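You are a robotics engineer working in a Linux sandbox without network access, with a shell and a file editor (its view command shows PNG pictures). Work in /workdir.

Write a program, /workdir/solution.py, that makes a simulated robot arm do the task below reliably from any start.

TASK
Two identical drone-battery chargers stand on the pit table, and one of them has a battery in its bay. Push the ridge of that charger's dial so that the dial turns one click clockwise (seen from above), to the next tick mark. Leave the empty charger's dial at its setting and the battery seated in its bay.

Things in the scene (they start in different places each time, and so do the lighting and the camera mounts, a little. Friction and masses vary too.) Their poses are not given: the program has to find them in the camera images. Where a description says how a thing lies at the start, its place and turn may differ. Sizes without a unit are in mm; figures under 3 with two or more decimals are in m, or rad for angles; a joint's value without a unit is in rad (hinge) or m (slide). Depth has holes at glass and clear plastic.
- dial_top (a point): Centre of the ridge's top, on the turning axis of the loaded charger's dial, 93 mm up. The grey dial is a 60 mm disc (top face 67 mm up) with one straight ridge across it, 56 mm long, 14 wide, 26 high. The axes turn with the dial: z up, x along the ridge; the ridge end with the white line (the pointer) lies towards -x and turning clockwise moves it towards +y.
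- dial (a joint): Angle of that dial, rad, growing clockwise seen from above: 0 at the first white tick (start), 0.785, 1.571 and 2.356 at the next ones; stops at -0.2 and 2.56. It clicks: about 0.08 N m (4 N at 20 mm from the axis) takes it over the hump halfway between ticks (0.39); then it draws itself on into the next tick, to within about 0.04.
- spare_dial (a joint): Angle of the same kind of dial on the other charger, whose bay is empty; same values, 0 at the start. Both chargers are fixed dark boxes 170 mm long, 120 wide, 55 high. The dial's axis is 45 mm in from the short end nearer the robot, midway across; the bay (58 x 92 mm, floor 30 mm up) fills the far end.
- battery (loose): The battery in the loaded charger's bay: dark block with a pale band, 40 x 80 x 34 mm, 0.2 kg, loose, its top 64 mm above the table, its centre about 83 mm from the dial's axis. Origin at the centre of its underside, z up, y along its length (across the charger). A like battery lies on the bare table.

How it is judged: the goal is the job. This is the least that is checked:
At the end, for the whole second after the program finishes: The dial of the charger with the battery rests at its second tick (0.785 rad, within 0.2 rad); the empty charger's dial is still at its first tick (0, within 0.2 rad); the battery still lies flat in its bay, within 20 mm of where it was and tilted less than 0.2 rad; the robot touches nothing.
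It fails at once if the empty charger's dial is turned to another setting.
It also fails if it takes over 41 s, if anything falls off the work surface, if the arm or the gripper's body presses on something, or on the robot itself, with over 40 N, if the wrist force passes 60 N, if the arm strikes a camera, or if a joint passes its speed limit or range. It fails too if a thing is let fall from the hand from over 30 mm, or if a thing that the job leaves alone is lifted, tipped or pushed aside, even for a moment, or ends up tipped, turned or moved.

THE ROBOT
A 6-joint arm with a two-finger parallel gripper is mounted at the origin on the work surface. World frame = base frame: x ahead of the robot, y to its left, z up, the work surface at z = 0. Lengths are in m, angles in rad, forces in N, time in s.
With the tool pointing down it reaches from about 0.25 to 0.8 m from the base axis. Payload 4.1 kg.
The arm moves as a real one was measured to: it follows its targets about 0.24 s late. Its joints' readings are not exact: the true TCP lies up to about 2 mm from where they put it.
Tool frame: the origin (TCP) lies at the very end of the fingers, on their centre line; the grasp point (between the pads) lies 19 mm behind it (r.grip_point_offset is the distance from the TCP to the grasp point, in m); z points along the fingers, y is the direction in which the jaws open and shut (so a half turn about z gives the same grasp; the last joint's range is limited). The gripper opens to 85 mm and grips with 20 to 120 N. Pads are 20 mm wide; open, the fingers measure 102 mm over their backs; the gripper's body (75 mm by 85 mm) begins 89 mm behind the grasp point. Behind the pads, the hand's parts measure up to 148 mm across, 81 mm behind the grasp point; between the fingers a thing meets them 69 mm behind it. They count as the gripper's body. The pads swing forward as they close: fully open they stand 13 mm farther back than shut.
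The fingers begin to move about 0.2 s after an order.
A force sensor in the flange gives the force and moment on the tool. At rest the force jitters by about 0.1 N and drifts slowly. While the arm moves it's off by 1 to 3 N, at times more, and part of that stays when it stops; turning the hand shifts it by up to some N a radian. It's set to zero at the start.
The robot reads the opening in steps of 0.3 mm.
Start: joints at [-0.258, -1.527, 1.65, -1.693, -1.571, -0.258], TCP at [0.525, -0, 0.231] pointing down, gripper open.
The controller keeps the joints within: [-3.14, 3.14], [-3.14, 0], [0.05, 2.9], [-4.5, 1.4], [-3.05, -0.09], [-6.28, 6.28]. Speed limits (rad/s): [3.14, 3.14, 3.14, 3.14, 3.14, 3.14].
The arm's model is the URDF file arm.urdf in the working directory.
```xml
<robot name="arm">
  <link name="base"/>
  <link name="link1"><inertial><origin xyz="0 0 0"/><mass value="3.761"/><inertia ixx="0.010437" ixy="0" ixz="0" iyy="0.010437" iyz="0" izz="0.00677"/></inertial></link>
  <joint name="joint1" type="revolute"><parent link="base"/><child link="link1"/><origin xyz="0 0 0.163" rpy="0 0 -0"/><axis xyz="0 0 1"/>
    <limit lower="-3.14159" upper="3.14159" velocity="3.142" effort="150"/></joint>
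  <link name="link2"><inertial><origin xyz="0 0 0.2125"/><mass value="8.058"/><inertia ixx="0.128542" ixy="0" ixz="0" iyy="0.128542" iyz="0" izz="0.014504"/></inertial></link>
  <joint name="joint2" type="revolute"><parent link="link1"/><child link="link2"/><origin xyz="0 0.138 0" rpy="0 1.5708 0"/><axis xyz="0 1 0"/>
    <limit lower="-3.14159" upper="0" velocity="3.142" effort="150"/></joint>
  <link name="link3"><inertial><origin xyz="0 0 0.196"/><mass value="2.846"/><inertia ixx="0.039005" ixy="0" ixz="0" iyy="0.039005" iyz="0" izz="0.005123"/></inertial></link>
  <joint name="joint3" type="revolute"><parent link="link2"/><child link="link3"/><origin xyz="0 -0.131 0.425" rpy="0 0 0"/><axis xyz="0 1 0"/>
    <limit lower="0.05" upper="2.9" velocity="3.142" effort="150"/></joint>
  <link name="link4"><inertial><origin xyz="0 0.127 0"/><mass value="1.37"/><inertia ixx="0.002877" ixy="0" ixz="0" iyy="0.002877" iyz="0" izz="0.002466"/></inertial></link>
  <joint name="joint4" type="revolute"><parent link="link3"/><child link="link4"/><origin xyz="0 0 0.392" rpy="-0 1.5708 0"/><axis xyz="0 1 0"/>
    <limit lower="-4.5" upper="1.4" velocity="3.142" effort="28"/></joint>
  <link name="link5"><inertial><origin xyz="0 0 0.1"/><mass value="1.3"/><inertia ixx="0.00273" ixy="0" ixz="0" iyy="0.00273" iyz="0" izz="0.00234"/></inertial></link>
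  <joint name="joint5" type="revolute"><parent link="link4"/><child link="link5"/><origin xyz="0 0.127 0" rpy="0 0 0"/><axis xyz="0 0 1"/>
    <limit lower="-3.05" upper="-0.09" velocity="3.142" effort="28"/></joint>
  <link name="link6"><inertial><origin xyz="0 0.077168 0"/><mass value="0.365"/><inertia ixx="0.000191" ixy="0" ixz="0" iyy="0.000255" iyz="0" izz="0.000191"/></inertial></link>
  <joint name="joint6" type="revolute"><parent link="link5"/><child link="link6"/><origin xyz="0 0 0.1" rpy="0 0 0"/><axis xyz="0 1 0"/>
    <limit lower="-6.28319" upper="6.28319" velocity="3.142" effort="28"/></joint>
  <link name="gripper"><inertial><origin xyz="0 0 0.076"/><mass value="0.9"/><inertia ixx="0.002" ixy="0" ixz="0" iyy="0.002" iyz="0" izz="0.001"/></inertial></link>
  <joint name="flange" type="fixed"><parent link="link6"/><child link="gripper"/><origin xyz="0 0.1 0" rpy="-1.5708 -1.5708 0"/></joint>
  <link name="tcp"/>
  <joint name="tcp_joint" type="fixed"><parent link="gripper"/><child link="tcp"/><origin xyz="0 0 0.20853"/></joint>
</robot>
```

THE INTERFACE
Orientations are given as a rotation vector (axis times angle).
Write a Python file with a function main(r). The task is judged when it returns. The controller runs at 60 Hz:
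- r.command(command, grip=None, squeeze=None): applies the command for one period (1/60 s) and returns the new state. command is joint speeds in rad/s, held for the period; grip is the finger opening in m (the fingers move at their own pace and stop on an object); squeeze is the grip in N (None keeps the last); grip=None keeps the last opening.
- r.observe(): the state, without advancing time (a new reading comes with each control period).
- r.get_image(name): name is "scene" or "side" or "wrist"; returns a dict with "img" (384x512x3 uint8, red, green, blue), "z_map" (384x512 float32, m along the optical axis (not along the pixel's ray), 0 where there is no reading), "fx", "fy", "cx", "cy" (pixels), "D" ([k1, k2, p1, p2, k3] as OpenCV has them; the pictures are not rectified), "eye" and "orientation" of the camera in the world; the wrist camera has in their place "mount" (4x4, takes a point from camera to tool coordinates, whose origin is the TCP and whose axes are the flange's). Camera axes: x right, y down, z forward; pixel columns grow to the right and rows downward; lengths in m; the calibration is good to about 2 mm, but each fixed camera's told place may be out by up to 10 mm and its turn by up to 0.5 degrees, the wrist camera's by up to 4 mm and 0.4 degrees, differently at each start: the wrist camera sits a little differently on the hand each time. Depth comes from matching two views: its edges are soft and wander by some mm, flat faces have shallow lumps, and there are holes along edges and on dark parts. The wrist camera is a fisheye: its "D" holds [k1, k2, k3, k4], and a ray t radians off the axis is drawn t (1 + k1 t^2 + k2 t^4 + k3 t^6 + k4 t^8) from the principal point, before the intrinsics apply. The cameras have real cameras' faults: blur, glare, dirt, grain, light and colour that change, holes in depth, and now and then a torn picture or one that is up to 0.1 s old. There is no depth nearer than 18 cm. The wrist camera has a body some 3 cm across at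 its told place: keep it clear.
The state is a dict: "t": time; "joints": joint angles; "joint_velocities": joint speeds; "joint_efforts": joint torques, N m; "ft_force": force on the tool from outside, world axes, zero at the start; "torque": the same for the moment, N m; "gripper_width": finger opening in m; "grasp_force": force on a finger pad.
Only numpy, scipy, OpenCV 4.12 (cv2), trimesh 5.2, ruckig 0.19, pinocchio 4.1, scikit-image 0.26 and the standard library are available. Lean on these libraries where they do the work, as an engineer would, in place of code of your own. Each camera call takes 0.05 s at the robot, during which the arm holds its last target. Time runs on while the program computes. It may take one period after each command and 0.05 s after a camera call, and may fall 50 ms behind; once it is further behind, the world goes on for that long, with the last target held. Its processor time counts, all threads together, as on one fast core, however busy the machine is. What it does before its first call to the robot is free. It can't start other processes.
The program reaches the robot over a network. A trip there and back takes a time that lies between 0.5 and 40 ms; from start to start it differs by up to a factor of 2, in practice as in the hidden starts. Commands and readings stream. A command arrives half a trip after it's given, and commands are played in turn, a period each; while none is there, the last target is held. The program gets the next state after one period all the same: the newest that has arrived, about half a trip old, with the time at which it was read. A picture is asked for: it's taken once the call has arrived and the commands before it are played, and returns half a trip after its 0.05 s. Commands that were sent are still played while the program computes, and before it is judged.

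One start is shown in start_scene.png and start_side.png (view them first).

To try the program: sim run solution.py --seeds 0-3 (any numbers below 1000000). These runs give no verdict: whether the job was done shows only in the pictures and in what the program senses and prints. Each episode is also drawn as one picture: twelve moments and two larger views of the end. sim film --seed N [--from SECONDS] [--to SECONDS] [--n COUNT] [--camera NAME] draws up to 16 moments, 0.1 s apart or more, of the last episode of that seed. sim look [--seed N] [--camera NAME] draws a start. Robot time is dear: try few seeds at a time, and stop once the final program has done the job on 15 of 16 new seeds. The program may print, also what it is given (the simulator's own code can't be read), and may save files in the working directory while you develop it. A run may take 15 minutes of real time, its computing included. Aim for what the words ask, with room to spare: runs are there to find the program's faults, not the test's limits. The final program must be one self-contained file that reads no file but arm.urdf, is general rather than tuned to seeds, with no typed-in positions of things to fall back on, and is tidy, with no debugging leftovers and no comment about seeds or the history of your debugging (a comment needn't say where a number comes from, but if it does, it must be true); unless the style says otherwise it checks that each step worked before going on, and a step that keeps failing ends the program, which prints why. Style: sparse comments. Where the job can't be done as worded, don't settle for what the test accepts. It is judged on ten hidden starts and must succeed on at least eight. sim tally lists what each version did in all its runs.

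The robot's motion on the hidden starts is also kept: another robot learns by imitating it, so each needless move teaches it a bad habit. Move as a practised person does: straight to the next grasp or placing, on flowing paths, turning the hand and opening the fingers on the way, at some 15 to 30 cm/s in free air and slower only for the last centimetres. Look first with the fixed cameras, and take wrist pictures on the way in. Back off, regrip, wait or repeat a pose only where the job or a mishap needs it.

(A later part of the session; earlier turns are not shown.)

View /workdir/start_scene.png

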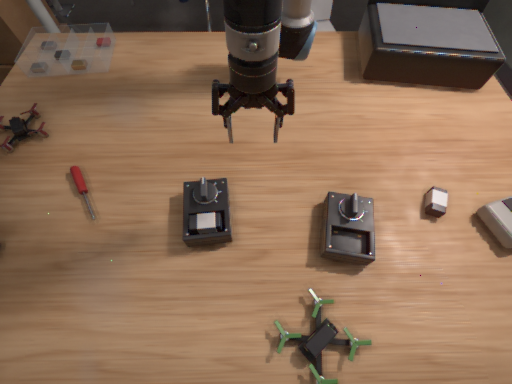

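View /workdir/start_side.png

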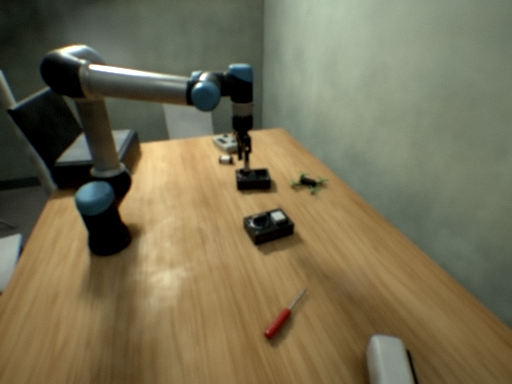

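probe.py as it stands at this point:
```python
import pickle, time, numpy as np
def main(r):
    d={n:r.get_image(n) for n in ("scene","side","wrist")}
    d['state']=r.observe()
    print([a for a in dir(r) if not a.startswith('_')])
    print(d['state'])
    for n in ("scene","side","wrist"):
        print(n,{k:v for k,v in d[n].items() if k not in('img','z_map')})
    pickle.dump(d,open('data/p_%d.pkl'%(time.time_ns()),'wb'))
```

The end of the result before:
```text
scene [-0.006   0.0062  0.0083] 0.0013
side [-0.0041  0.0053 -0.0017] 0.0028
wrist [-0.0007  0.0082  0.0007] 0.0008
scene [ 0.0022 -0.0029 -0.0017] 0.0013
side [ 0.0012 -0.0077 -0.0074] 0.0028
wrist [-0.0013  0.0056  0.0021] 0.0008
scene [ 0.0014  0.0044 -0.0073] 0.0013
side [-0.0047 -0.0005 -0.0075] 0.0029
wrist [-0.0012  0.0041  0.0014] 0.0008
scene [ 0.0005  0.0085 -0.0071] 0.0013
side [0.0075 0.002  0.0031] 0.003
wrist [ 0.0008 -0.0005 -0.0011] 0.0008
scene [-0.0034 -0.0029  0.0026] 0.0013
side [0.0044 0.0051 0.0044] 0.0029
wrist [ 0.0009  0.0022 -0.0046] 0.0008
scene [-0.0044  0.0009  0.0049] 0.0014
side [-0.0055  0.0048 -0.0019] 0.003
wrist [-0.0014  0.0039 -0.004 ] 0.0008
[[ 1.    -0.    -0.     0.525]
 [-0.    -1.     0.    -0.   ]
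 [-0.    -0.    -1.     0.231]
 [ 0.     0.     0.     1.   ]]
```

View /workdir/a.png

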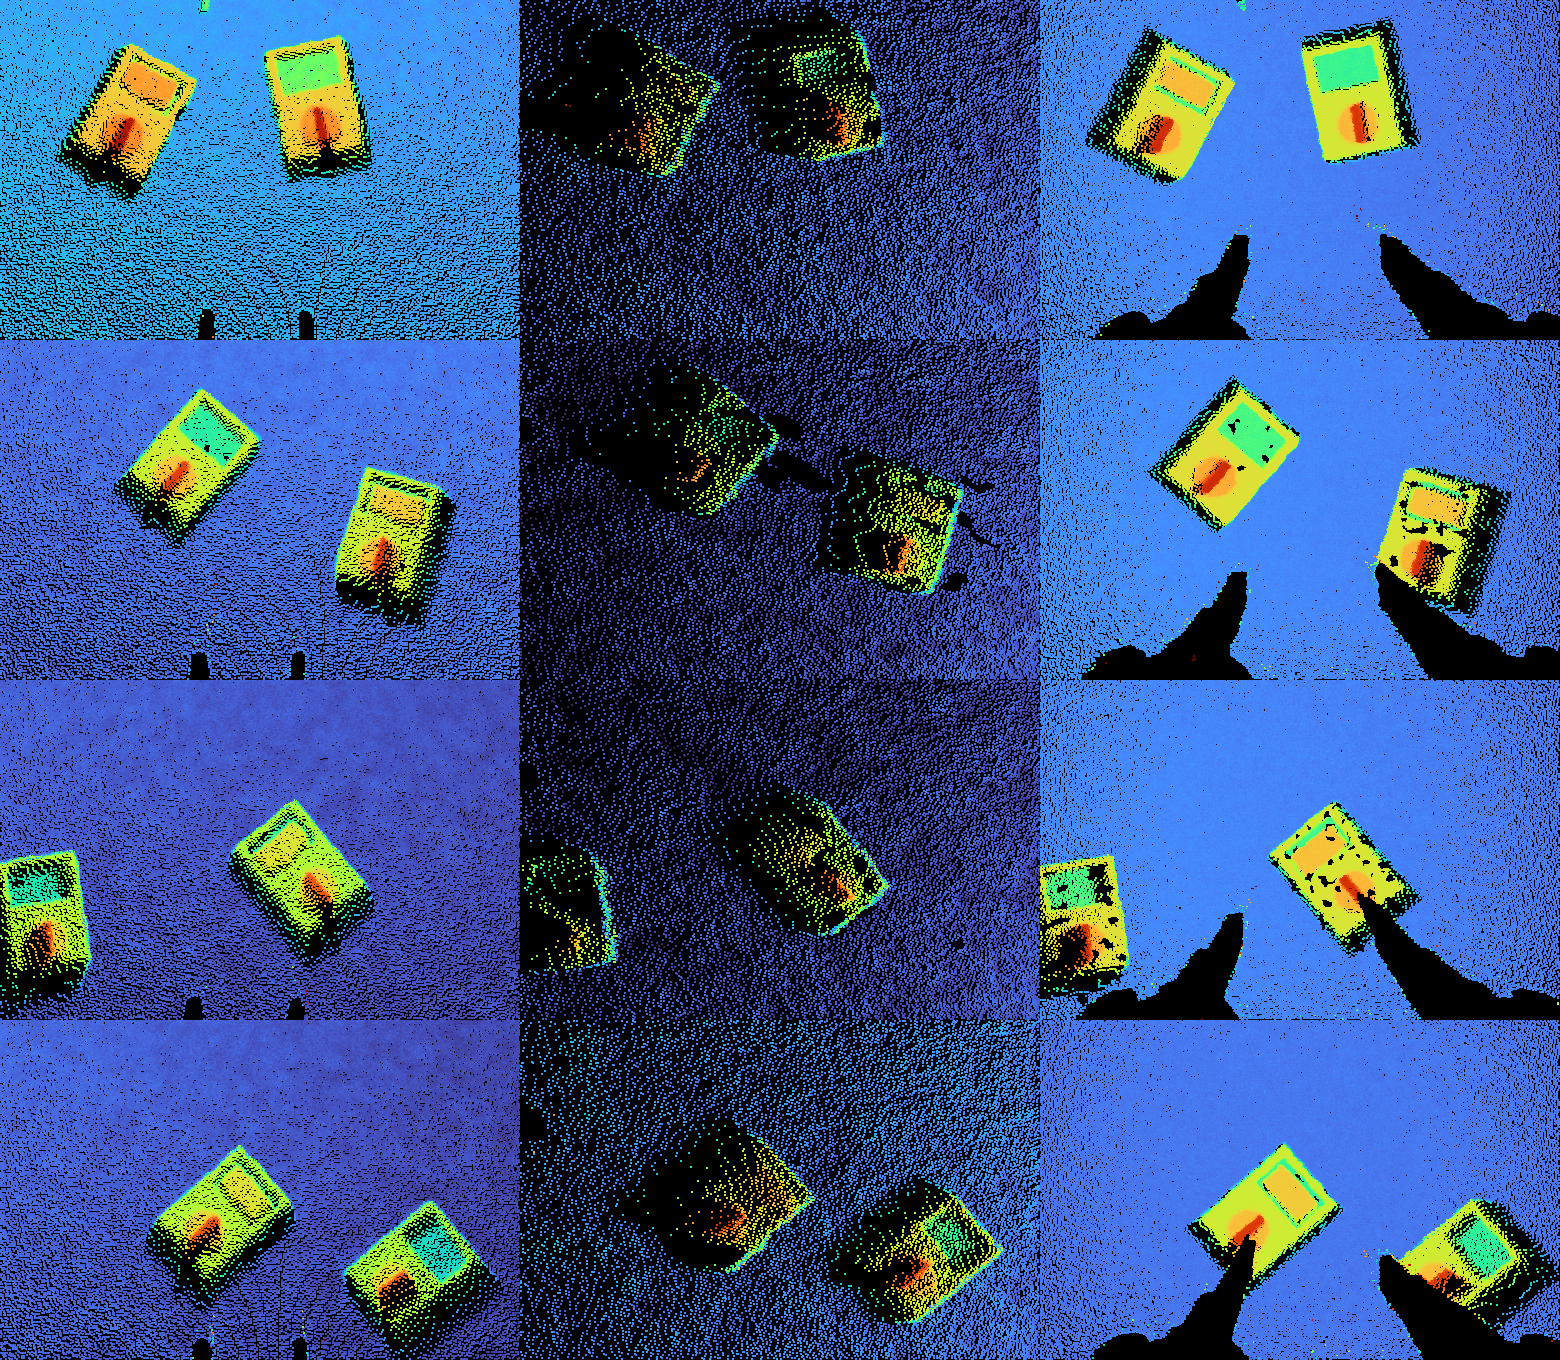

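```bash
cd /workdir; cat > solution.py <<'E'
"""Turn the loaded charger's dial one click clockwise by pushing its ridge with the shut fingertips."""
from dataclasses import dataclass

import cv2
import numpy as np
import pinocchio as pin
from scipy import ndimage
from scipy.optimize import least_squares
from scipy.spatial.transform import Rotation
from scipy.special import expit

cv2.setNumThreads(1)

DT = 1 / 60
ARM_LAG = 0.24

# Charger frame: origin on the dial's axis, x towards the bay.
BOX_X, BOX_HALF, BOX_TOP = 0.040, (0.085, 0.060), 0.055
BAY_X, BAY_HALF, BAY_FLOOR, BATTERY_TOP = 0.083, (0.029, 0.046), 0.030, 0.064
DISC_RADIUS, DISC_TOP = 0.030, 0.067
RIDGE_HALF, RIDGE_TOP = (0.028, 0.007), 0.093
CLICK = np.pi / 4

TIP_HALF_THICKNESS = 0.0085
PUSH_Z = DISC_TOP + 0.010
HOVER_Z = RIDGE_TOP + 0.035
LOOK_Z = RIDGE_TOP + 0.055
RUN_UP = 0.012
FACE_LEAD = 0.55  # the finger's back is angled so that it meets the ridge's outer corner
STROKE = 0.70  # well over the hump; the detent does the rest
SPEED, TURN_SPEED = 0.30, 1.6
FORCE_LIMIT = 15.0
MAX_PUSHES = 3


class Failure(Exception):
    pass


class Bump(Failure):
    pass


def rot(angle):
    c, s = np.cos(angle), np.sin(angle)
    return np.array([[c, -s], [s, c]])


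@dataclass
class Charger:
    xy: np.ndarray
    yaw: float
    dial: float
    loaded: bool


def world_points(shot, tool, stride):
    """Depth picture as world points, levelled on the table; None if no table shows."""
    v, u = np.nonzero(shot["z_map"][::stride, ::stride] > 0)
    v, u = v * stride, u * stride
    if len(u) < 1000:
        return None
    pixels = np.c_[u, v].astype(float)[:, None]
    K = np.array([[shot["fx"], 0, shot["cx"]], [0, shot["fy"], shot["cy"]], [0, 0, 1]])
    if "mount" in shot:
        rays = cv2.fisheye.undistortPoints(pixels, K, np.asarray(shot["D"]))
        camera = tool @ shot["mount"]
        turn, eye = camera[:3, :3], camera[:3, 3]
    else:
        rays = cv2.undistortPoints(pixels, K, np.asarray(shot["D"]))
        turn, eye = Rotation.from_rotvec(shot["orientation"]).as_matrix(), shot["eye"]
    points = (np.c_[rays[:, 0], np.ones(len(u))] * shot["z_map"][v, u, None]) @ turn.T

    table = points[::7]
    table = table[(abs(table[:, 2] + eye[2]) < 0.035) & (np.hypot(*table[:, :2].T) < 1.2 * eye[2])]
    if len(table) < 200:
        return None
    A, z = np.c_[table[:, :2], np.ones(len(table))], table[:, 2]
    error = z - np.median(z)
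    for band in (0.008, 0.004, 0.003):
        keep = abs(error) < band
        plane = np.linalg.lstsq(A[keep], z[keep], rcond=None)[0]
        error = z - A @ plane
    level = Rotation.from_rotvec([-plane[1], plane[0], 0]).as_matrix()
    points = points @ level.T + [eye[0], eye[1], -plane[2]]
    return points[(points[:, 2] > -0.01) & (points[:, 2] < RIDGE_TOP + 0.012)]


def rect_depth(p, centre_x, half):
    return np.minimum(half[0] - abs(p[:, 0] - centre_x), half[1] - abs(p[:, 1]))


def model_height(p, dial, soft):
    """Height of a charger with its bay filled in, edges softened over `soft`."""
    return (BOX_TOP * expit(rect_depth(p, BOX_X, BOX_HALF) / soft)
            + (DISC_TOP - BOX_TOP) * expit((DISC_RADIUS - np.hypot(*p.T)) / soft)
            + (RIDGE_TOP - DISC_TOP) * expit(rect_depth(p @ rot(-dial), 0, RIDGE_HALF) / soft))


def thin(points, count):
    return points[np.linspace(0, len(points) - 1, min(count, len(points))).astype(int)]


def fit_charger(points, xy, yaw):
    """Refine a guessed pose, read the dial and the bay; None if the points don't show a charger."""
    if points is None:
        return None
    points = points[rect_depth((points[:, :2] - xy) @ rot(yaw), BOX_X, BOX_HALF) > -0.03]
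    ridge = points[(points[:, 2] > RIDGE_TOP - 0.009) & (np.hypot(*(points[:, :2] - xy).T) < 0.055), :2]
    if len(ridge) < 15:
        return None
    along = np.linalg.eigh(np.cov(ridge.T))[1][:, 1]
    dial = (yaw - np.arctan2(along[1], along[0]) + CLICK) % np.pi - CLICK

    def misfit(pose, pts, soft):
        return model_height((pts[:, :2] - pose[:2]) @ rot(pose[2]), pose[3], soft) - pts[:, 2]

    pose = np.array([*xy, yaw, dial])
    for soft, scale, count in ((0.004, 0.015, 1200), (0.0012, 0.006, 3000)):
        local = (points[:, :2] - pose[:2]) @ rot(pose[2])
        body = points[rect_depth(local, BAY_X, BAY_HALF) < -0.005]
        pose = least_squares(misfit, pose, args=(thin(body, count), soft), loss="soft_l1", f_scale=scale,
                             x_scale=[1, 1, 15, 40], ftol=1e-4, max_nfev=12).x

    local = (points[:, :2] - pose[:2]) @ rot(pose[2])
    fits = abs(misfit(pose, points, 0.0005)) < 0.006
    on_ridge = rect_depth(local @ rot(-pose[3]), 0, RIDGE_HALF)
    deck = (rect_depth(local, BOX_X, BOX_HALF) > 0.004) & (rect_depth(local, BAY_X, BAY_HALF) < -0.005)
    around = (rect_depth(local, BOX_X, BOX_HALF) < -0.008) & (points[:, 2] > BOX_TOP - 0.006)
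    bay = rect_depth(local, BAY_X, BAY_HALF) > 0.014
    if min(deck.sum() / 20, bay.sum(), (on_ridge > 0.002).sum()) < 12:
        return None
    print('   q', deck.sum(), bay.sum(), (on_ridge > 0.002).sum(), fits[deck].mean().round(2), fits[on_ridge > 0.002].mean().round(2), (around.sum()/deck.sum()).round(3), np.median(points[bay, 2]).round(4)) #DBG
    if fits[deck].mean() < 0.7 or fits[on_ridge > 0.002].mean() < 0.5 or around.sum() > 0.2 * deck.sum():
        return None
    return Charger(pose[:2], pose[2], pose[3], np.median(points[bay, 2]) > (BAY_FLOOR + BATTERY_TOP) / 2)


def find_chargers(points):
    """Try a charger at every small patch that stands at the height of a ridge."""
    if points is None:
        return []
    points = points[np.hypot(*points[:, :2].T) < 0.95]
    high = points[points[:, 2] > RIDGE_TOP - 0.012, :2]
    if not len(high):
        return []
    cells = tuple(((high - high.min(0)) / 0.012).astype(int).T)
    grid = np.zeros(np.max(cells, axis=1) + 1, bool)
    grid[cells] = True
    labels = ndimage.label(grid, np.ones((3, 3)))[0][cells]
    found = []
    for label in np.flatnonzero(np.bincount(labels) >= 15):
        patch = high[labels == label]
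        if np.ptp(patch, axis=0).max() > 0.08:
            continue
        xy = patch.mean(0)
        near = thin(points[np.hypot(*(points[:, :2] - xy).T) < 0.15], 1000)
        raised = near[:, 2] > 0.4 * BOX_TOP
        yaw = max(np.linspace(-np.pi, np.pi, 72, endpoint=False),
                  key=lambda a: np.sum((rect_depth((near[:, :2] - xy) @ rot(a), BOX_X, BOX_HALF) > 0) == raised))
        found.append(fit_charger(points, xy, yaw))
    return [charger for charger in found if charger]
E
cat > t.py <<'E'
import pickle,glob,time,numpy as np,pinocchio as pin
from solution import *
np.set_printoptions(precision=4,suppress=True)
m=pin.buildModelFromUrdf('arm.urdf');D=m.createData()
def fk(q):
    pin.framesForwardKinematics(m,D,q);return D.oMf[m.getFrameId('tcp')].homogeneous.copy()
for f in sorted(glob.glob('data/p_*')):
    d=pickle.load(open(f,'rb'));T=fk(d['state']['joints']);print(f)
    t=time.time();P=world_points(d['scene'],T,1);t1=time.time();cs=find_chargers(P);t2=time.time()
    W=world_points(d['wrist'],T,2);t3=time.time();S=world_points(d['side'],T,1)
    for c in cs:
        print(' scene',c);t4=time.time();print(' wrist',fit_charger(W,c.xy,c.yaw));t5=time.time();print(' side ',fit_charger(S,c.xy,c.yaw))
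    print(np.array([t1-t,t2-t1,t3-t2,t5-t4]))
E
OMP_NUM_THREADS=1 python t.py | sed 's/np.float64//g'
```

```text
data/p_1799220899943395650.pkl
   q 1493 299 72 0.95 0.93 0.0 0.0638
   q 1593 305 80 0.94 0.86 0.0 0.03
 scene Charger(xy=array([0.6025, 0.2026]), yaw=(-0.502467083290216), dial=(-0.0615167438624079), loaded=np.True_)
   q 664 130 33 0.92 1.0 0.0 0.0639
 wrist Charger(xy=array([0.5994, 0.2062]), yaw=(-0.4915291548667529), dial=(-0.023821747526409878), loaded=np.True_)
 side  None
 scene Charger(xy=array([ 0.6167, -0.0934]), yaw=(0.20018939266389188), dial=(-0.0660444665549008), loaded=np.False_)
   q 829 127 46 0.97 1.0 0.0 0.0302
 wrist Charger(xy=array([ 0.6153, -0.0886]), yaw=(0.21164806444638107), dial=(0.029213543076289473), loaded=np.False_)
   q 336 47 27 0.72 0.44 0.0 0.0327
 side  None
[0.0499 0.0398 0.0044 0.0122]
data/p_1799220900028254311.pkl
   q 1142 237 48 0.92 1.0 0.0 0.0641
   q 1450 267 80 0.94 0.86 0.0 0.03
 scene Charger(xy=array([ 0.4733, -0.1777]), yaw=(-0.3009103965602644), dial=(0.010417970301295515), loaded=np.True_)
   q 490 103 26 0.9 1.0 0.004 0.0638
 wrist Charger(xy=array([ 0.4737, -0.1818]), yaw=(-0.2960795449075653), dial=(0.00918128958949763), loaded=np.True_)
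   q 545 88 41 0.73 0.34 0.0 0.0638
 side  None
 scene Charger(xy=array([0.595 , 0.1282]), yaw=(-0.7169892532065926), dial=(-0.03255794430966745), loaded=np.False_)
   q 831 126 46 0.95 1.0 0.0 0.0301
 wrist Charger(xy=array([0.5956, 0.1256]), yaw=(-0.7172129069566935), dial=(-0.013216325134916154), loaded=np.False_)
 side  None
[0.0262 0.0365 0.0042 0.0109]
data/p_1799220900032001633.pkl
   q 967 162 39 0.88 0.85 0.001 0.0306
   q 1274 259 51 0.91 0.98 0.0 0.0643
 scene Charger(xy=array([0.4104, 0.3173]), yaw=(0.1465996542338201), dial=(0.050101679064740355), loaded=np.False_)
 wrist None
 side  None
 scene Charger(xy=array([ 0.487 , -0.0872]), yaw=(0.6913370081396449), dial=(0.012970569740148472), loaded=np.True_)
   q 663 152 26 0.98 0.96 0.0 0.0638
 wrist Charger(xy=array([ 0.4842, -0.0819]), yaw=(0.6956124994099454), dial=(-0.018029864485857267), loaded=np.True_)
   q 385 65 27 0.71 0.48 0.0 0.0668
 side  None
[0.0269 0.0511 0.0042 0.0125]
data/p_1799220900063007505.pkl
   q 974 162 54 0.87 0.8 0.0 0.0297
   q 1158 226 54 0.92 0.93 0.0 0.0643
 scene Charger(xy=array([ 0.4055, -0.203 ]), yaw=(-0.8743284968497445), dial=(0.04550392235690668), loaded=np.False_)
   q 307 69 16 0.88 0.88 0.007 0.0299
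 wrist Charger(xy=array([ 0.4086, -0.2052]), yaw=(-0.8708633467927688), dial=(0.08667561458882267), loaded=np.False_)
   q 604 115 19 0.83 0.47 0.0 0.0297
 side  None
 scene Charger(xy=array([0.4851, 0.0791]), yaw=(-0.8433065600473758), dial=(-0.04031922618707216), loaded=np.True_)
   q 753 167 43 0.97 0.98 0.0 0.0642
 wrist Charger(xy=array([0.4864, 0.0785]), yaw=(-0.8452708744589237), dial=(0.018775345163570857), loaded=np.True_)
   q 312 61 12 0.66 0.58 0.0 0.0627
 side  None
[0.0286 0.0367 0.0046 0.011 ]
data/p_1799220902745560004.pkl
   q 1495 305 57 0.91 1.0 0.0 0.0642
   q 1783 345 87 0.96 1.0 0.0 0.0304
 scene Charger(xy=array([ 0.5703, -0.2848]), yaw=(-0.22731044774007036), dial=(0.018908010091763055), loaded=np.True_)
   q 367 73 22 0.83 0.82 0.0 0.0646
 wrist Charger(xy=array([ 0.5671, -0.2879]), yaw=(-0.22221511828377905), dial=(-0.0888132343855661), loaded=np.True_)
   q 650 135 48 0.78 0.54 0.0 0.0661
 side  Charger(xy=array([ 0.5618, -0.2865]), yaw=(-0.21836389478271523), dial=(0.005804140566432617), loaded=np.True_)
 scene Charger(xy=array([0.6814, 0.1018]), yaw=(-0.4535776014061), dial=(-0.007344557242269595), loaded=np.False_)
   q 670 74 45 0.95 0.98 0.0 0.0304
 wrist Charger(xy=array([0.6807, 0.1016]), yaw=(-0.46741717223524376), dial=(-0.0015259396331906887), loaded=np.False_)
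   q 298 25 16 0.62 0.5 0.007 0.0308
 side  None
[0.0264 0.0401 0.0042 0.0115]
data/p_1799220902997039664.pkl
   q 1220 234 64 0.88 0.89 0.0 0.0307
   q 1467 294 72 0.95 0.92 0.0 0.0639
 scene Charger(xy=array([ 0.5032, -0.2267]), yaw=(-0.42301562061489256), dial=(0.013430008403899914), loaded=np.False_)
   q 501 78 23 0.9 1.0 0.0 0.0304
 wrist Charger(xy=array([ 0.5071, -0.227 ]), yaw=(-0.4191095334446095), dial=(-0.003081303660771484), loaded=np.False_)
   q 486 70 33 0.72 0.73 0.0 0.0309
 side  Charger(xy=array([ 0.5031, -0.2313]), yaw=(-0.39741872215865537), dial=(0.11087534559359487), loaded=np.False_)
 scene Charger(xy=array([0.585 , 0.1196]), yaw=(-0.5182484298469116), dial=(-0.007419517819955741), loaded=np.True_)
   q 798 154 43 0.96 1.0 0.0 0.0643
 wrist Charger(xy=array([0.5873, 0.1197]), yaw=(-0.5065435376097688), dial=(-0.03027236939702508), loaded=np.True_)
   q 336 52 28 0.51 0.43 0.0 0.0644
 side  None
[0.0283 0.0382 0.0046 0.0125]
```

```bash
cd /workdir; sed -i 's/^FACE_LEAD = 0.55/FACE_LEAD = 0.70/; s/^STROKE = 0.70/STROKE = 0.68/' solution.py; cat >> solution.py <<'E'


class Arm:
    """Plays overlapping minimum-jerk moves of (x, y, z, yaw) with the tool pointing down."""

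    def __init__(self, r):
        self.model = pin.buildModelFromUrdf("arm.urdf")
        self.data = self.model.createData()
        self.tcp = self.model.getFrameId("tcp")
        self.r = r
        self.state = r.observe()
        self.q = np.array(self.state["joints"])
        self.goal = self.pose(self.q)
        self.moves = []
        self.clock = 0.0

    def tool(self, q):
        pin.framesForwardKinematics(self.model, self.data, q)
        return self.data.oMf[self.tcp].homogeneous.copy()

    def pose(self, q):
        tool = self.tool(q)
        return np.array([*tool[:3, 3], np.arctan2(tool[1, 0], tool[0, 0])])

    def move(self, duration, xy=None, z=None, yaw=None, delay=0.0):
        shift = np.zeros(4)
        if xy is not None:
            shift[:2] = xy - self.goal[:2]
        if z is not None:
            shift[2] = z - self.goal[2]
        if yaw is not None:
            shift[3] = wrap(yaw - self.goal[3])
        self.goal = self.goal + shift
        self.moves.append((self.clock + delay, duration, shift))

    def step(self):
        self.clock += DT
        target = self.goal.copy()
        for start, duration, shift in self.moves:
            s = np.clip((self.clock - start) / duration, 0, 1)
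            target -= shift * (1 - s**3 * (10 - 15 * s + 6 * s**2))
        tool = self.tool(self.q)
        turn = pin.rpy.rpyToMatrix(np.pi, 0, target[3])
        error = np.r_[target[:3] - tool[:3, 3], pin.log3(turn @ tool[:3, :3].T)]
        J = pin.computeFrameJacobian(self.model, self.data, self.q, self.tcp, pin.LOCAL_WORLD_ALIGNED)
        speeds = np.linalg.solve(J, error) / DT
        speeds /= max(1, abs(speeds).max() / JOINT_SPEED)
        self.q = self.q + speeds * DT
        self.state = self.r.command(speeds, grip=0.0)

    def run(self, duration, guarded=False):
        rest = np.array(self.state["ft_force"])
        for _ in range(round(duration / DT)):
            self.step()
            force = np.linalg.norm(self.state["ft_force"] - rest)
            if guarded and force > FORCE_LIMIT:
                self.moves, self.goal = [], self.pose(np.array(self.state["joints"]))
                raise Bump(f"the fingers met {force:.0f} N")

    def look(self, camera):
        shot = self.r.get_image(camera)
        self.state = self.r.observe()
        return world_points(shot, self.tool(np.array(self.state["joints"])), 2 if camera == "wrist" else 1)


def wrap(angle):
    return (angle + np.pi) % (2 * np.pi) - np.pi


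def locate(arm):
    for camera in ("scene", "scene", "wrist", "scene", "side", "wrist"):
        loaded = [charger for charger in find_chargers(arm.look(camera)) if charger.loaded]
        if len(loaded) == 1:
            return loaded[0]
    raise Failure("could not find exactly one charger with a battery in its bay")


def inspect(arm, charger):
    for _ in range(5):
        seen = fit_charger(arm.look("wrist"), charger.xy, charger.yaw)
        if seen and seen.loaded:
            return seen
        arm.run(0.1)
    raise Failure("the wrist camera does not show the charger with its battery")


def tick(charger):
    return round(charger.dial / CLICK)


def plan_stroke(charger):
    """Start, end and hand yaw of a straight push on the pointer end, one click towards the second tick."""
    sense = 1 if tick(charger) < 1 else -1
    heading = charger.yaw - tick(charger) * CLICK
    yaw = heading - sense * FACE_LEAD
    corner = np.array([-RIDGE_HALF[0], -sense * RIDGE_HALF[1]])
    base = charger.xy + rot(yaw) @ [0, -sense * TIP_HALF_THICKNESS]
    touch = base + rot(heading) @ corner
    end = base + rot(heading - sense * STROKE) @ corner
    return touch - RUN_UP * (end - touch) / np.linalg.norm(end - touch), end, yaw


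def approach(arm, charger):
    """Swing over the stroke's start; returns with the hand sinking straight down."""
    start, _, yaw = plan_stroke(charger)
    duration = max(0.9, 1.875 * np.linalg.norm(start - arm.goal[:2]) / SPEED,
                   1.875 * abs(wrap(yaw - arm.goal[3])) / TURN_SPEED)
    arm.move(duration, xy=start, yaw=yaw)
    sink = min(1.6, duration + 0.6)
    arm.move(sink, z=HOVER_Z, delay=duration + 0.6 - sink)
    arm.run(duration + ARM_LAG / 2)


def push(arm, charger):
    start, end, yaw = plan_stroke(charger)
    if arm.state["gripper_width"] > 0.005:
        arm.run(1.0)
        if arm.state["gripper_width"] > 0.005:
            raise Failure("the fingers do not shut")
    arm.move(0.5, xy=start, yaw=yaw)
    arm.move(0.9, z=PUSH_Z)
    arm.move(1.0, xy=end, delay=0.7)
    try:
        arm.run(1.7, guarded=True)
        arm.move(0.5, xy=end + 0.15 * (start - end))
    except Bump as bump:
        print(f"Push broken off: {bump}")
    arm.move(0.8, z=LOOK_Z)
    arm.run(0.8 + ARM_LAG / 2)


def turn_dial(arm):
    charger = locate(arm)
    for _ in range(MAX_PUSHES):
        approach(arm, charger)
        charger = inspect(arm, charger)
        print(charger) #DBG
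        push(arm, charger)
        charger = inspect(arm, charger)
        print(charger) #DBG
        if tick(charger) == 1:
            return charger
        print(f"The dial reads {charger.dial:.2f} rad after the push")
    raise Failure(f"the dial is not at its second tick after {MAX_PUSHES} pushes")


def main(r):
    try:
        charger = turn_dial(Arm(r))
        print(f"Done: the dial reads {charger.dial:.2f} rad and the battery is in its bay")
    except Failure as failure:
        print(f"Stopped: {failure}")
E
sed -i 's/^SPEED, TURN_SPEED = .*/SPEED, TURN_SPEED, JOINT_SPEED = 0.30, 1.8, 2.5/' solution.py
cat > mk.sh <<'E'
# builds dbg.py: the solution plus a recorder
sed 's/^def main(r)/def real_main(r)/' solution.py > dbg.py
cat >> dbg.py <<'F'
import pickle,time
np.set_printoptions(precision=4,suppress=True)
class Rec:
    def __init__(s,r): s.r=r;s.log=[];s.shots=[]
    def observe(s): return s.r.observe()
    def command(s,c,**k):
        st=s.r.command(c,**k);s.log.append((c,st));return st
    def get_image(s,n):
        a=s.r.observe();im=s.r.get_image(n);s.shots.append((n,im,a,s.r.observe()));return im
def main(r):
    rec=Rec(r);real_main(rec);name='data/r_%d.pkl'%time.time_ns();print(name)
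    pickle.dump((rec.log,rec.shots),open(name,'wb'))
F
E
sh mk.sh; sim run dbg.py --seeds 0-1 | sed 's/np.float64//g'; ls pics
```

```text
seed 0: ran (5.56 s, 0.08 s of it while the program computed)
  peaks (forces smoothed over 0.04 s; joint_speed as a share of its limit): {'wrist_N': 10.94, 'joint_speed': 0.68}
  printed:
       q 1493 299 72 0.95 0.93 0.0 0.0638
       q 1593 305 80 0.94 0.86 0.0 0.03
       q 1188 222 68 0.97 1.0 0.002 0.0641
    Charger(xy=array([0.6005, 0.212 ]), yaw=(-0.5310211869874342), dial=(0.01663432922064937), loaded=np.True_)
       q 1550 279 95 0.99 1.0 0.001 0.064
    Charger(xy=array([0.5994, 0.2081]), yaw=(-0.5039758653265715), dial=(0.759793498081321), loaded=np.True_)
    Done: the dial reads 0.76 rad and the battery is in its bay
    data/r_1799221072546903355.pkl
seed 1: ran (5.23 s, 0.1 s of it while the program computed)
  peaks (forces smoothed over 0.04 s; joint_speed as a share of its limit): {'wrist_N': 9.51, 'joint_speed': 0.16}
  printed:
       q 967 162 39 0.88 0.85 0.001 0.0306
       q 1274 259 51 0.91 0.98 0.0 0.0643
       q 1031 219 67 0.97 1.0 0.001 0.0638
    Charger(xy=array([ 0.483 , -0.0838]), yaw=(0.6960564860323357), dial=(-0.025285445581269713), loaded=np.True_)
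       q 1339 274 70 0.99 1.0 0.0 0.0639
    Charger(xy=array([ 0.484 , -0.0815]), yaw=(0.6951160103005432), dial=(0.7391707796209482), loaded=np.True_)
    Done: the dial reads 0.74 rad and the battery is in its bay
    data/r_1799221072409070937.pkl
seed 0 drawn, picture: /workdir/pics/film_8_0.png
seed 1 drawn, picture: /workdir/pics/film_8_1.png
2 run
film_8_0.png
film_8_1.png
```

View /workdir/pics/film_8_0.png

```bash
cd /workdir; cat > pl.py <<'E'
import pickle,glob,sys,cv2,numpy as np,pinocchio as pin
np.set_printoptions(precision=4,suppress=True,linewidth=160)
m=pin.buildModelFromUrdf('arm.urdf');D=m.createData()
def fk(q):
    pin.framesForwardKinematics(m,D,q);return D.oMf[m.getFrameId('tcp')].homogeneous.copy()
rows=[]
for f in sys.argv[1:]:
    log,shots=pickle.load(open(f,'rb'));print(f)
    for i in range(1,len(log)-1,4):
        s=log[i][1];T=fk(s['joints']);J=pin.computeFrameJacobian(m,D,s['joints'],m.getFrameId('tcp'),pin.LOCAL_WORLD_ALIGNED)
        print('%.2f'%s['t'],T[:3,3],'yaw %.2f'%np.arctan2(T[1,0],T[0,0]),'v',(J@s['joint_velocities'])[:3].round(3),'F',s['ft_force'].round(1),'w %.3f'%s['gripper_width'])
    for n,im,a,b in shots: print(n,a['t'],b['t'],fk(a['joints'])[:3,3],fk(b['joints'])[:3,3])
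    rows.append(np.hstack([s[1]['img'][...,::-1] for s in shots[:3]]))
cv2.imwrite('a.png',np.vstack(rows))
E
python pl.py data/r_*
```

View /workdir/a.png

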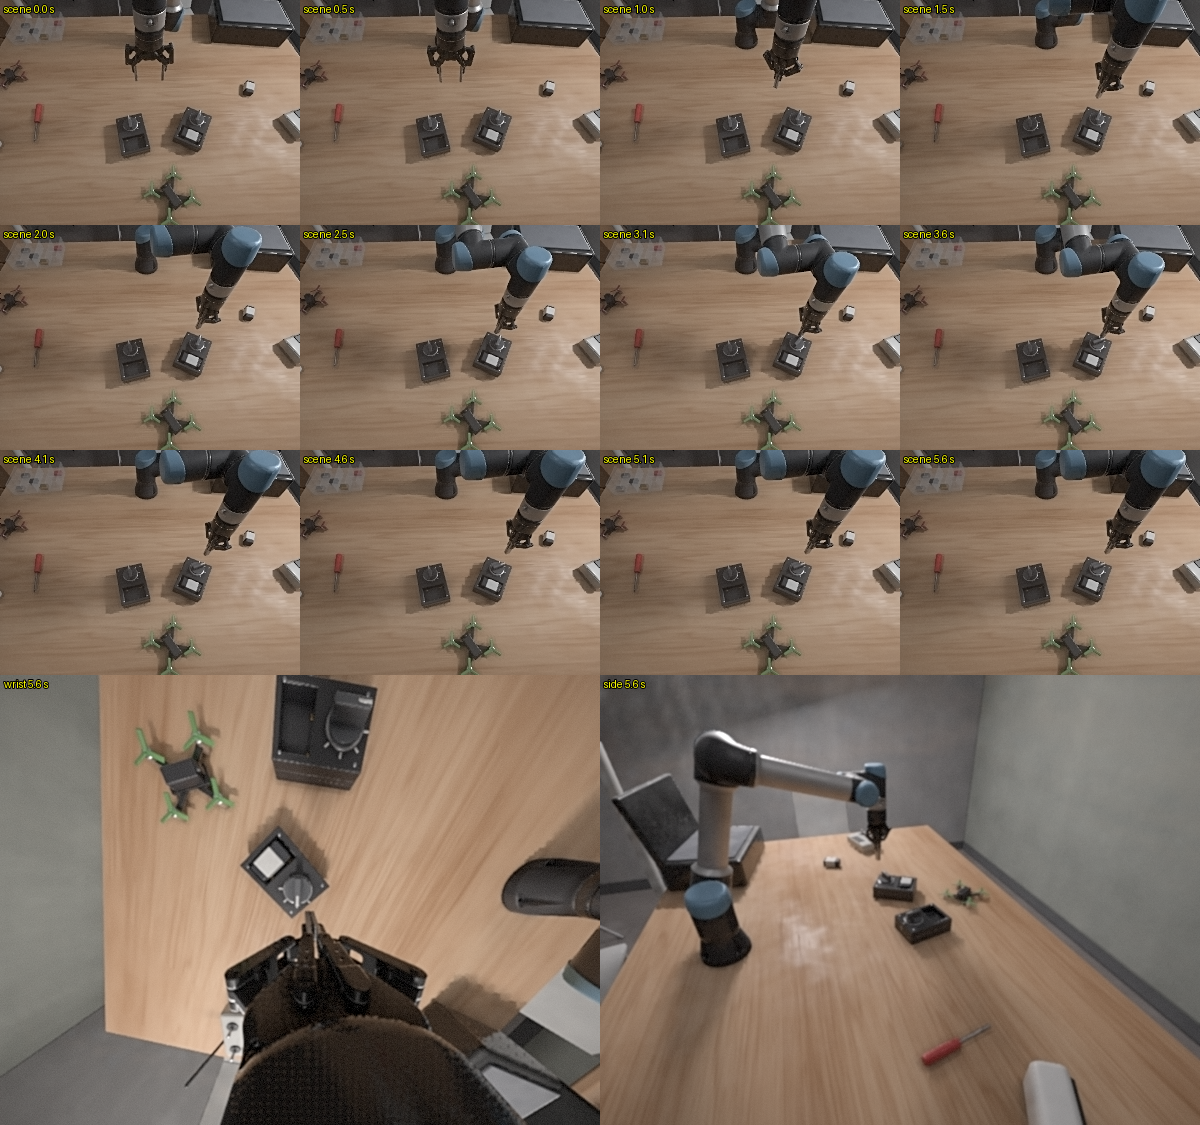

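```text
data/r_1799221072409070937.pkl
0.19 [ 0.525  -0.      0.2312] yaw 0.00 v [-0.     0.001 -0.001] F [ 0.  -0.  -0.1] w 0.085
0.26 [ 0.525  -0.      0.2312] yaw 0.00 v [-0.     0.001 -0.001] F [-0.2  0.1 -0.1] w 0.085
0.33 [ 0.5249 -0.0001  0.2311] yaw -0.00 v [-0.003 -0.003 -0.004] F [0.1 0.3 0.1] w 0.085
0.39 [ 0.5247 -0.0008  0.231 ] yaw 0.00 v [-0.008 -0.017 -0.005] F [ 0.1  0.5 -0.1] w 0.084
0.46 [ 0.5239 -0.0029  0.2306] yaw 0.00 v [-0.017 -0.047 -0.01 ] F [ 0.1  0.9 -0.1] w 0.074
0.53 [ 0.5223 -0.0073  0.2296] yaw -0.00 v [-0.032 -0.088 -0.02 ] F [0.6 1.9 0.4] w 0.065
0.59 [ 0.5197 -0.0146  0.228 ] yaw -0.00 v [-0.048 -0.132 -0.032] F [0.4 1.5 0.1] w 0.055
0.66 [ 0.516  -0.025   0.2255] yaw -0.00 v [-0.062 -0.176 -0.044] F [ 0.9  1.4 -0.3] w 0.044
0.72 [ 0.5114 -0.0379  0.222 ] yaw -0.00 v [-0.074 -0.211 -0.06 ] F [ 0.3  0.9 -1.3] w 0.035
0.79 [ 0.5062 -0.0527  0.2174] yaw -0.00 v [-0.08  -0.231 -0.073] F [0.1 0.9 0.3] w 0.024
0.86 [ 0.5006 -0.0682  0.2119] yaw -0.00 v [-0.086 -0.233 -0.093] F [-0.6  0.5 -0.4] w 0.015
0.93 [ 0.495  -0.0833  0.2054] yaw -0.01 v [-0.081 -0.216 -0.103] F [-0.7  0.3 -0.4] w 0.004
0.99 [ 0.49   -0.0967  0.1983] yaw -0.01 v [-0.07  -0.184 -0.112] F [ 0.1 -0.4  0.2] w 0.000
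1.06 [ 0.4857 -0.1076  0.1906] yaw -0.01 v [-0.057 -0.143 -0.118] F [-0.8 -0.9  0.7] w 0.000
1.12 [ 0.4825 -0.1156  0.1825] yaw -0.01 v [-0.039 -0.098 -0.12 ] F [-0.1 -0.3  0. ] w 0.000
1.26 [ 0.4789 -0.1242  0.1665] yaw -0.01 v [-0.018 -0.037 -0.115] F [ 0.1  0.5 -0.1] w 0.000
1.32 [ 0.4779 -0.1262  0.1598] yaw -0.01 v [-0.011 -0.022 -0.088] F [0.1 0.3 0.2] w 0.000
1.39 [ 0.4774 -0.1273  0.1543] yaw -0.01 v [-0.006 -0.014 -0.079] F [ 0.6 -0.   0.5] w 0.000
1.46 [ 0.4771 -0.128   0.149 ] yaw -0.01 v [-0.006 -0.008 -0.082] F [0.3 0.8 0. ] w 0.000
1.52 [ 0.4767 -0.1282  0.1434] yaw -0.01 v [-0.006 -0.    -0.087] F [0.4 0.1 0.6] w 0.000
1.59 [ 0.4762 -0.128   0.1375] yaw -0.01 v [-0.008  0.004 -0.091] F [-0.3  0.8  0.1] w 0.000
1.66 [ 0.4756 -0.1277  0.1312] yaw -0.01 v [-0.011  0.008 -0.098] F [ 0.1  0.6 -0.2] w 0.000
1.73 [ 0.4749 -0.1271  0.1246] yaw -0.01 v [-0.011  0.007 -0.102] F [-0.3  0.   0.4] w 0.000
1.79 [ 0.4743 -0.1267  0.1177] yaw -0.01 v [-0.009  0.007 -0.104] F [-0.9  0.8  0.6] w 0.000
1.86 [ 0.4738 -0.1263  0.1107] yaw -0.00 v [-0.006  0.005 -0.104] F [-0.1  0.5  1.6] w 0.000
1.93 [ 0.4735 -0.1261  0.1038] yaw -0.00 v [-0.003  0.005 -0.101] F [0.5 0.2 0.7] w 0.000
1.99 [ 0.4732 -0.1259  0.0973] yaw -0.00 v [-0.002  0.001 -0.093] F [-0.1  0.4  0.3] w 0.000
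2.06 [ 0.4731 -0.1258  0.0915] yaw -0.00 v [-0.002  0.002 -0.081] F [-0.4  0.1 -0.2] w 0.000
2.12 [ 0.4729 -0.1257  0.0868] yaw -0.00 v [-0.002  0.001 -0.062] F [-0.   0.3  0.2] w 0.000
2.19 [ 0.4727 -0.1255  0.0832] yaw -0.00 v [-0.004  0.005 -0.046] F [ 0.5  0.5 -0.3] w 0.000
2.26 [ 0.4724 -0.125   0.0807] yaw -0.00 v [-0.006  0.008 -0.029] F [0.6 0.6 0.3] w 0.000
2.33 [ 0.4718 -0.1242  0.0792] yaw -0.00 v [-0.01   0.015 -0.017] F [ 0.1 -0.1  0.2] w 0.000
2.39 [ 0.471  -0.1229  0.0783] yaw -0.00 v [-0.016  0.024 -0.01 ] F [0.5 0.1 0.3] w 0.000
2.46 [ 0.4698 -0.1212  0.0777] yaw -0.00 v [-0.02   0.032 -0.006] F [ 0.1 -0.2 -0.1] w 0.000
2.52 [ 0.4682 -0.1189  0.0774] yaw -0.00 v [-0.025  0.037 -0.004] F [0.3 0.1 0.2] w 0.000
2.59 [ 0.4665 -0.1164  0.0773] yaw -0.00 v [-0.028  0.04  -0.001] F [ 0.4  0.4 -0.3] w 0.000
2.66 [ 0.4646 -0.1137  0.0772] yaw -0.00 v [-0.028  0.031  0.003] F [ 1.5 -4.9  0.2] w -0.000
2.73 [ 0.4626 -0.1114  0.0772] yaw -0.00 v [-0.03   0.035  0.   ] F [-1.6 -8.2 -0.3] w -0.000
2.79 [ 0.4606 -0.109   0.0772] yaw -0.00 v [-0.031  0.037 -0.003] F [-3.7 -8.8  1. ] w -0.000
2.86 [ 0.4588 -0.1066  0.0772] yaw -0.00 v [-0.021  0.04  -0.002] F [-3.3 -6.6  0.1] w -0.000
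2.92 [ 0.4577 -0.1042  0.0771] yaw -0.00 v [-0.014  0.034 -0.001] F [-0.8 -1.2  0.1] w -0.000
2.99 [ 0.4568 -0.1024  0.0771] yaw -0.00 v [-0.013  0.022 -0.002] F [-0.1 -0.2 -0.1] w -0.000
3.06 [ 0.4562 -0.1013  0.077 ] yaw -0.00 v [-0.007  0.012  0.   ] F [ 0.5 -0.2  0.2] w 0.000
3.12 [ 0.4557 -0.1007  0.0772] yaw -0.00 v [-0.004  0.006  0.006] F [ 0.1  0.  -0. ] w 0.000
3.19 [ 0.4555 -0.1004  0.0778] yaw -0.00 v [-0.002  0.002  0.018] F [ 0.4 -0.1 -0.8] w 0.000
3.26 [ 0.4555 -0.1006  0.0797] yaw -0.00 v [ 0.003 -0.003  0.041] F [ 0.5  0.2 -0.9] w 0.000
3.33 [ 0.4558 -0.1009  0.0834] yaw -0.00 v [ 0.005 -0.008  0.07 ] F [-0.2  0.5 -1. ] w 0.000
3.39 [ 0.4563 -0.1015  0.089 ] yaw -0.00 v [ 0.007 -0.01   0.098] F [ 0.2 -0.2 -1. ] w 0.000
3.46 [ 0.4568 -0.1022  0.0965] yaw -0.00 v [ 0.007 -0.01   0.122] F [-0.  -0.1 -0.3] w 0.000
3.52 [ 0.4573 -0.1028  0.1052] yaw -0.00 v [ 0.006 -0.008  0.137] F [-0.7  0.3 -0.8] w 0.000
3.59 [ 0.4577 -0.1033  0.1145] yaw -0.00 v [ 0.004 -0.005  0.139] F [ 0.1  0.2 -1.4] w 0.000
3.66 [ 0.4579 -0.1035  0.1234] yaw -0.00 v [ 0.003 -0.003  0.129] F [-0.2  0.2 -0.8] w 0.000
3.73 [ 0.4581 -0.1037  0.1312] yaw -0.00 v [ 0.001 -0.001  0.106] F [ 0.7  0.6 -0.5] w 0.000
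3.79 [ 0.4581 -0.1038  0.1373] yaw -0.00 v [ 0.    -0.002  0.078] F [0.4 0.4 0.2] w 0.000
scene 0.0 0.0583 [0.525  0.     0.2311] [0.525  0.     0.2311]
wrist 1.175 1.2417 [ 0.4808 -0.1198  0.1765] [ 0.4792 -0.1236  0.1685]
wrist 3.8583 3.925 [ 0.458  -0.1038  0.1415] [ 0.4579 -0.1037  0.1441]
data/r_1799221072546903355.pkl
0.17 [0.525  0.     0.2311] yaw 0.00 v [-0.001 -0.    -0.001] F [0.  0.1 0. ] w 0.085
0.24 [ 0.525  -0.      0.2311] yaw -0.00 v [-0.    -0.001 -0.001] F [-0. -0.  0.] w 0.085
0.31 [0.525  0.0001 0.2312] yaw -0.00 v [0.001 0.    0.001] F [-0.  -0.3  0. ] w 0.085
0.38 [0.5251 0.0005 0.2312] yaw -0.00 v [ 0.001  0.012 -0.   ] F [-0.3 -0.2  0.3] w 0.084
0.44 [0.5253 0.0018 0.2312] yaw -0.01 v [ 0.005  0.031 -0.001] F [-0.3 -0.8 -0.1] w 0.074
0.51 [0.5258 0.0047 0.2311] yaw -0.03 v [ 0.011  0.057 -0.   ] F [-0.4 -0.7 -0.4] w 0.065
0.57 [0.5268 0.0097 0.2311] yaw -0.06 v [0.019 0.091 0.   ] F [-0.4 -0.3 -1.3] w 0.055
0.64 [0.5282 0.0172 0.231 ] yaw -0.11 v [ 0.025  0.131 -0.005] F [ 0.3 -0.4  0.3] w 0.044
0.71 [0.5302 0.0273 0.2306] yaw -0.17 v [ 0.033  0.171 -0.01 ] F [-0.1 -1.8  0.4] w 0.035
0.78 [0.5327 0.04   0.2297] yaw -0.25 v [ 0.04   0.207 -0.017] F [ 0.4 -1.4  0.7] w 0.024
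0.84 [0.5355 0.0548 0.2282] yaw -0.34 v [ 0.046  0.237 -0.027] F [ 2.3 -2.5 -0.1] w 0.015
0.91 [0.5387 0.0714 0.2259] yaw -0.44 v [ 0.049  0.259 -0.041] F [ 2.9 -2.8 -0.6] w 0.004
0.97 [0.542  0.089  0.2228] yaw -0.55 v [ 0.049  0.268 -0.055] F [ 2.7 -2.7 -0.1] w 0.000
1.04 [0.5454 0.107  0.2187] yaw -0.66 v [ 0.05   0.268 -0.066] F [ 4.6 -2.2  0.9] w 0.000
1.11 [0.5485 0.1246 0.2137] yaw -0.76 v [ 0.047  0.256 -0.079] F [ 5.4 -2.8 -0.1] w 0.000
1.18 [0.5514 0.1411 0.2079] yaw -0.86 v [ 0.04   0.234 -0.094] F [ 5.8 -4.6  0.2] w 0.000
1.24 [0.5539 0.1557 0.2013] yaw -0.95 v [ 0.034  0.205 -0.103] F [ 5.2 -3.5  0.2] w 0.000
1.31 [0.5559 0.1681 0.1942] yaw -1.03 v [ 0.026  0.169 -0.11 ] F [ 4.9 -4.2 -0.2] w 0.000
1.38 [0.5574 0.1779 0.1867] yaw -1.09 v [ 0.02   0.127 -0.113] F [ 6.4 -4.3 -0.7] w 0.000
1.44 [0.5584 0.185  0.179 ] yaw -1.13 v [ 0.013  0.088 -0.114] F [ 6.6 -6.3  0. ] w 0.000
1.51 [0.5591 0.1898 0.1714] yaw -1.16 v [ 0.008  0.056 -0.113] F [ 7.1 -5.5 -0.1] w 0.000
1.63 [0.5597 0.1943 0.1582] yaw -1.19 v [ 0.001  0.021 -0.092] F [ 6.6 -6.5  0.4] w 0.000
1.70 [0.5598 0.1955 0.1528] yaw -1.19 v [ 0.002  0.013 -0.074] F [ 6.4 -6.6  0.1] w 0.000
1.77 [0.5599 0.1963 0.1479] yaw -1.20 v [ 0.001  0.012 -0.074] F [ 6.5 -6.  -0.3] w 0.000
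1.83 [0.5599 0.1971 0.1428] yaw -1.20 v [-0.002  0.015 -0.077] F [ 6.5 -6.6  0.2] w 0.000
1.90 [0.5597 0.1983 0.1375] yaw -1.21 v [-0.004  0.023 -0.082] F [ 7.  -6.8  0.4] w 0.000
1.97 [0.5595 0.2    0.1317] yaw -1.21 v [-0.004  0.028 -0.088] F [ 7.1 -7.   0.3] w 0.000
2.03 [0.5591 0.2019 0.1256] yaw -1.22 v [-0.005  0.029 -0.095] F [ 7.1 -6.4  0.5] w 0.000
2.10 [0.5588 0.2037 0.119 ] yaw -1.22 v [-0.004  0.024 -0.101] F [ 6.3 -6.7  0.6] w 0.000
2.17 [0.5585 0.2052 0.1123] yaw -1.22 v [-0.004  0.018 -0.102] F [ 6.2 -6.6  0. ] w 0.000
2.23 [0.5583 0.2061 0.1054] yaw -1.23 v [-0.002  0.012 -0.1  ] F [ 6.2 -6.3  0.3] w 0.000
2.30 [0.5581 0.2067 0.0988] yaw -1.23 v [-0.003  0.008 -0.096] F [ 6.3 -6.   0.4] w 0.000
2.37 [0.558  0.2071 0.0929] yaw -1.23 v [-0.001  0.004 -0.082] F [ 6.  -6.7 -0.5] w 0.000
2.43 [0.5579 0.2073 0.0878] yaw -1.23 v [-0.001  0.004 -0.068] F [ 6.5 -6.7 -0.2] w 0.000
2.50 [0.5579 0.2075 0.0839] yaw -1.23 v [ 0.002  0.003 -0.049] F [ 6.3 -7.  -0.2] w 0.000
2.57 [0.5581 0.2079 0.0812] yaw -1.23 v [ 0.004  0.008 -0.032] F [ 6.7 -7.1  0.2] w 0.000
2.63 [0.5586 0.2086 0.0795] yaw -1.23 v [ 0.01   0.013 -0.019] F [ 6.4 -6.9  0.1] w 0.000
2.70 [0.5594 0.2097 0.0785] yaw -1.23 v [ 0.015  0.021 -0.011] F [ 6.3 -6.8 -0.4] w 0.000
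2.77 [0.5606 0.2113 0.0779] yaw -1.23 v [ 0.021  0.027 -0.006] F [ 6.7 -6.5 -0.4] w 0.000
2.83 [0.5621 0.2134 0.0775] yaw -1.23 v [ 0.026  0.035 -0.003] F [ 6.4 -7.   0.1] w 0.000
2.90 [0.5639 0.2159 0.0773] yaw -1.23 v [ 0.029  0.039 -0.001] F [ 6.8 -7.4  0. ] w 0.000
2.97 [0.5657 0.2185 0.0771] yaw -1.23 v [ 0.022  0.044 -0.001] F [ 1.  -7.9  3.7] w -0.000
3.03 [0.5672 0.2214 0.077 ] yaw -1.23 v [ 0.023  0.045 -0.002] F [-3.2 -7.7  5.3] w -0.000
3.10 [0.5689 0.2243 0.0769] yaw -1.23 v [ 0.028  0.041 -0.001] F [-3.1 -5.7  3.8] w -0.000
3.17 [0.5708 0.2268 0.0768] yaw -1.23 v [0.033 0.03  0.   ] F [ 1.3 -6.  -0.4] w -0.000
3.23 [0.5727 0.2287 0.0769] yaw -1.23 v [0.027 0.025 0.003] F [ 6.3 -7.3 -0.5] w -0.000
3.30 [0.5741 0.2301 0.077 ] yaw -1.23 v [ 0.014  0.016 -0.001] F [ 6.3 -6.9 -0.3] w 0.000
3.37 [0.5749 0.2312 0.077 ] yaw -1.23 v [ 0.01   0.012 -0.   ] F [ 6.  -7.6 -0. ] w 0.000
3.43 [0.5753 0.2319 0.077 ] yaw -1.23 v [0.004 0.006 0.001] F [ 6.1 -7.  -0.3] w 0.000
3.50 [0.5755 0.2322 0.0775] yaw -1.23 v [-0.001  0.004  0.013] F [ 6.3 -6.5 -0.5] w 0.000
3.57 [0.5755 0.2321 0.0791] yaw -1.23 v [-0.002 -0.003  0.036] F [ 6.3 -7.3 -0.8] w 0.000
3.63 [0.5752 0.2318 0.0822] yaw -1.23 v [-0.005 -0.008  0.062] F [ 6.2 -7.  -1.9] w 0.000
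3.70 [0.5749 0.2313 0.0874] yaw -1.23 v [-0.005 -0.009  0.094] F [ 6.6 -6.9 -1. ] w 0.000
3.77 [0.5745 0.2307 0.0944] yaw -1.23 v [-0.005 -0.008  0.118] F [ 6.7 -7.2 -0.7] w 0.000
3.83 [0.5743 0.2302 0.103 ] yaw -1.23 v [-0.001 -0.01   0.136] F [ 6.7 -7.1 -0.3] w 0.000
3.90 [0.5741 0.2298 0.1122] yaw -1.23 v [-0.001 -0.005  0.142] F [ 6.7 -7.3 -1.2] w 0.000
3.97 [0.574  0.2295 0.1214] yaw -1.23 v [-0.002 -0.002  0.132] F [ 6.4 -6.8 -0.7] w 0.000
4.03 [0.574  0.2294 0.1295] yaw -1.23 v [ 0.    -0.003  0.111] F [ 6.  -6.5  0.4] w 0.000
4.10 [0.5739 0.2293 0.1361] yaw -1.23 v [-0.002 -0.001  0.082] F [ 6.6 -7.3  0. ] w 0.000
4.17 [0.5738 0.2292 0.1407] yaw -1.23 v [-0.003 -0.     0.056] F [ 6.2 -7.1 -0.1] w 0.000
scene 0.0 0.0583 [ 0.525  -0.      0.2311] [ 0.525  -0.      0.2311]
wrist 1.5083 1.5667 [0.5591 0.1898 0.1714] [0.5595 0.1924 0.1649]
wrist 4.1833 4.25 [0.5737 0.2292 0.1416] [0.5736 0.2292 0.1442]
```

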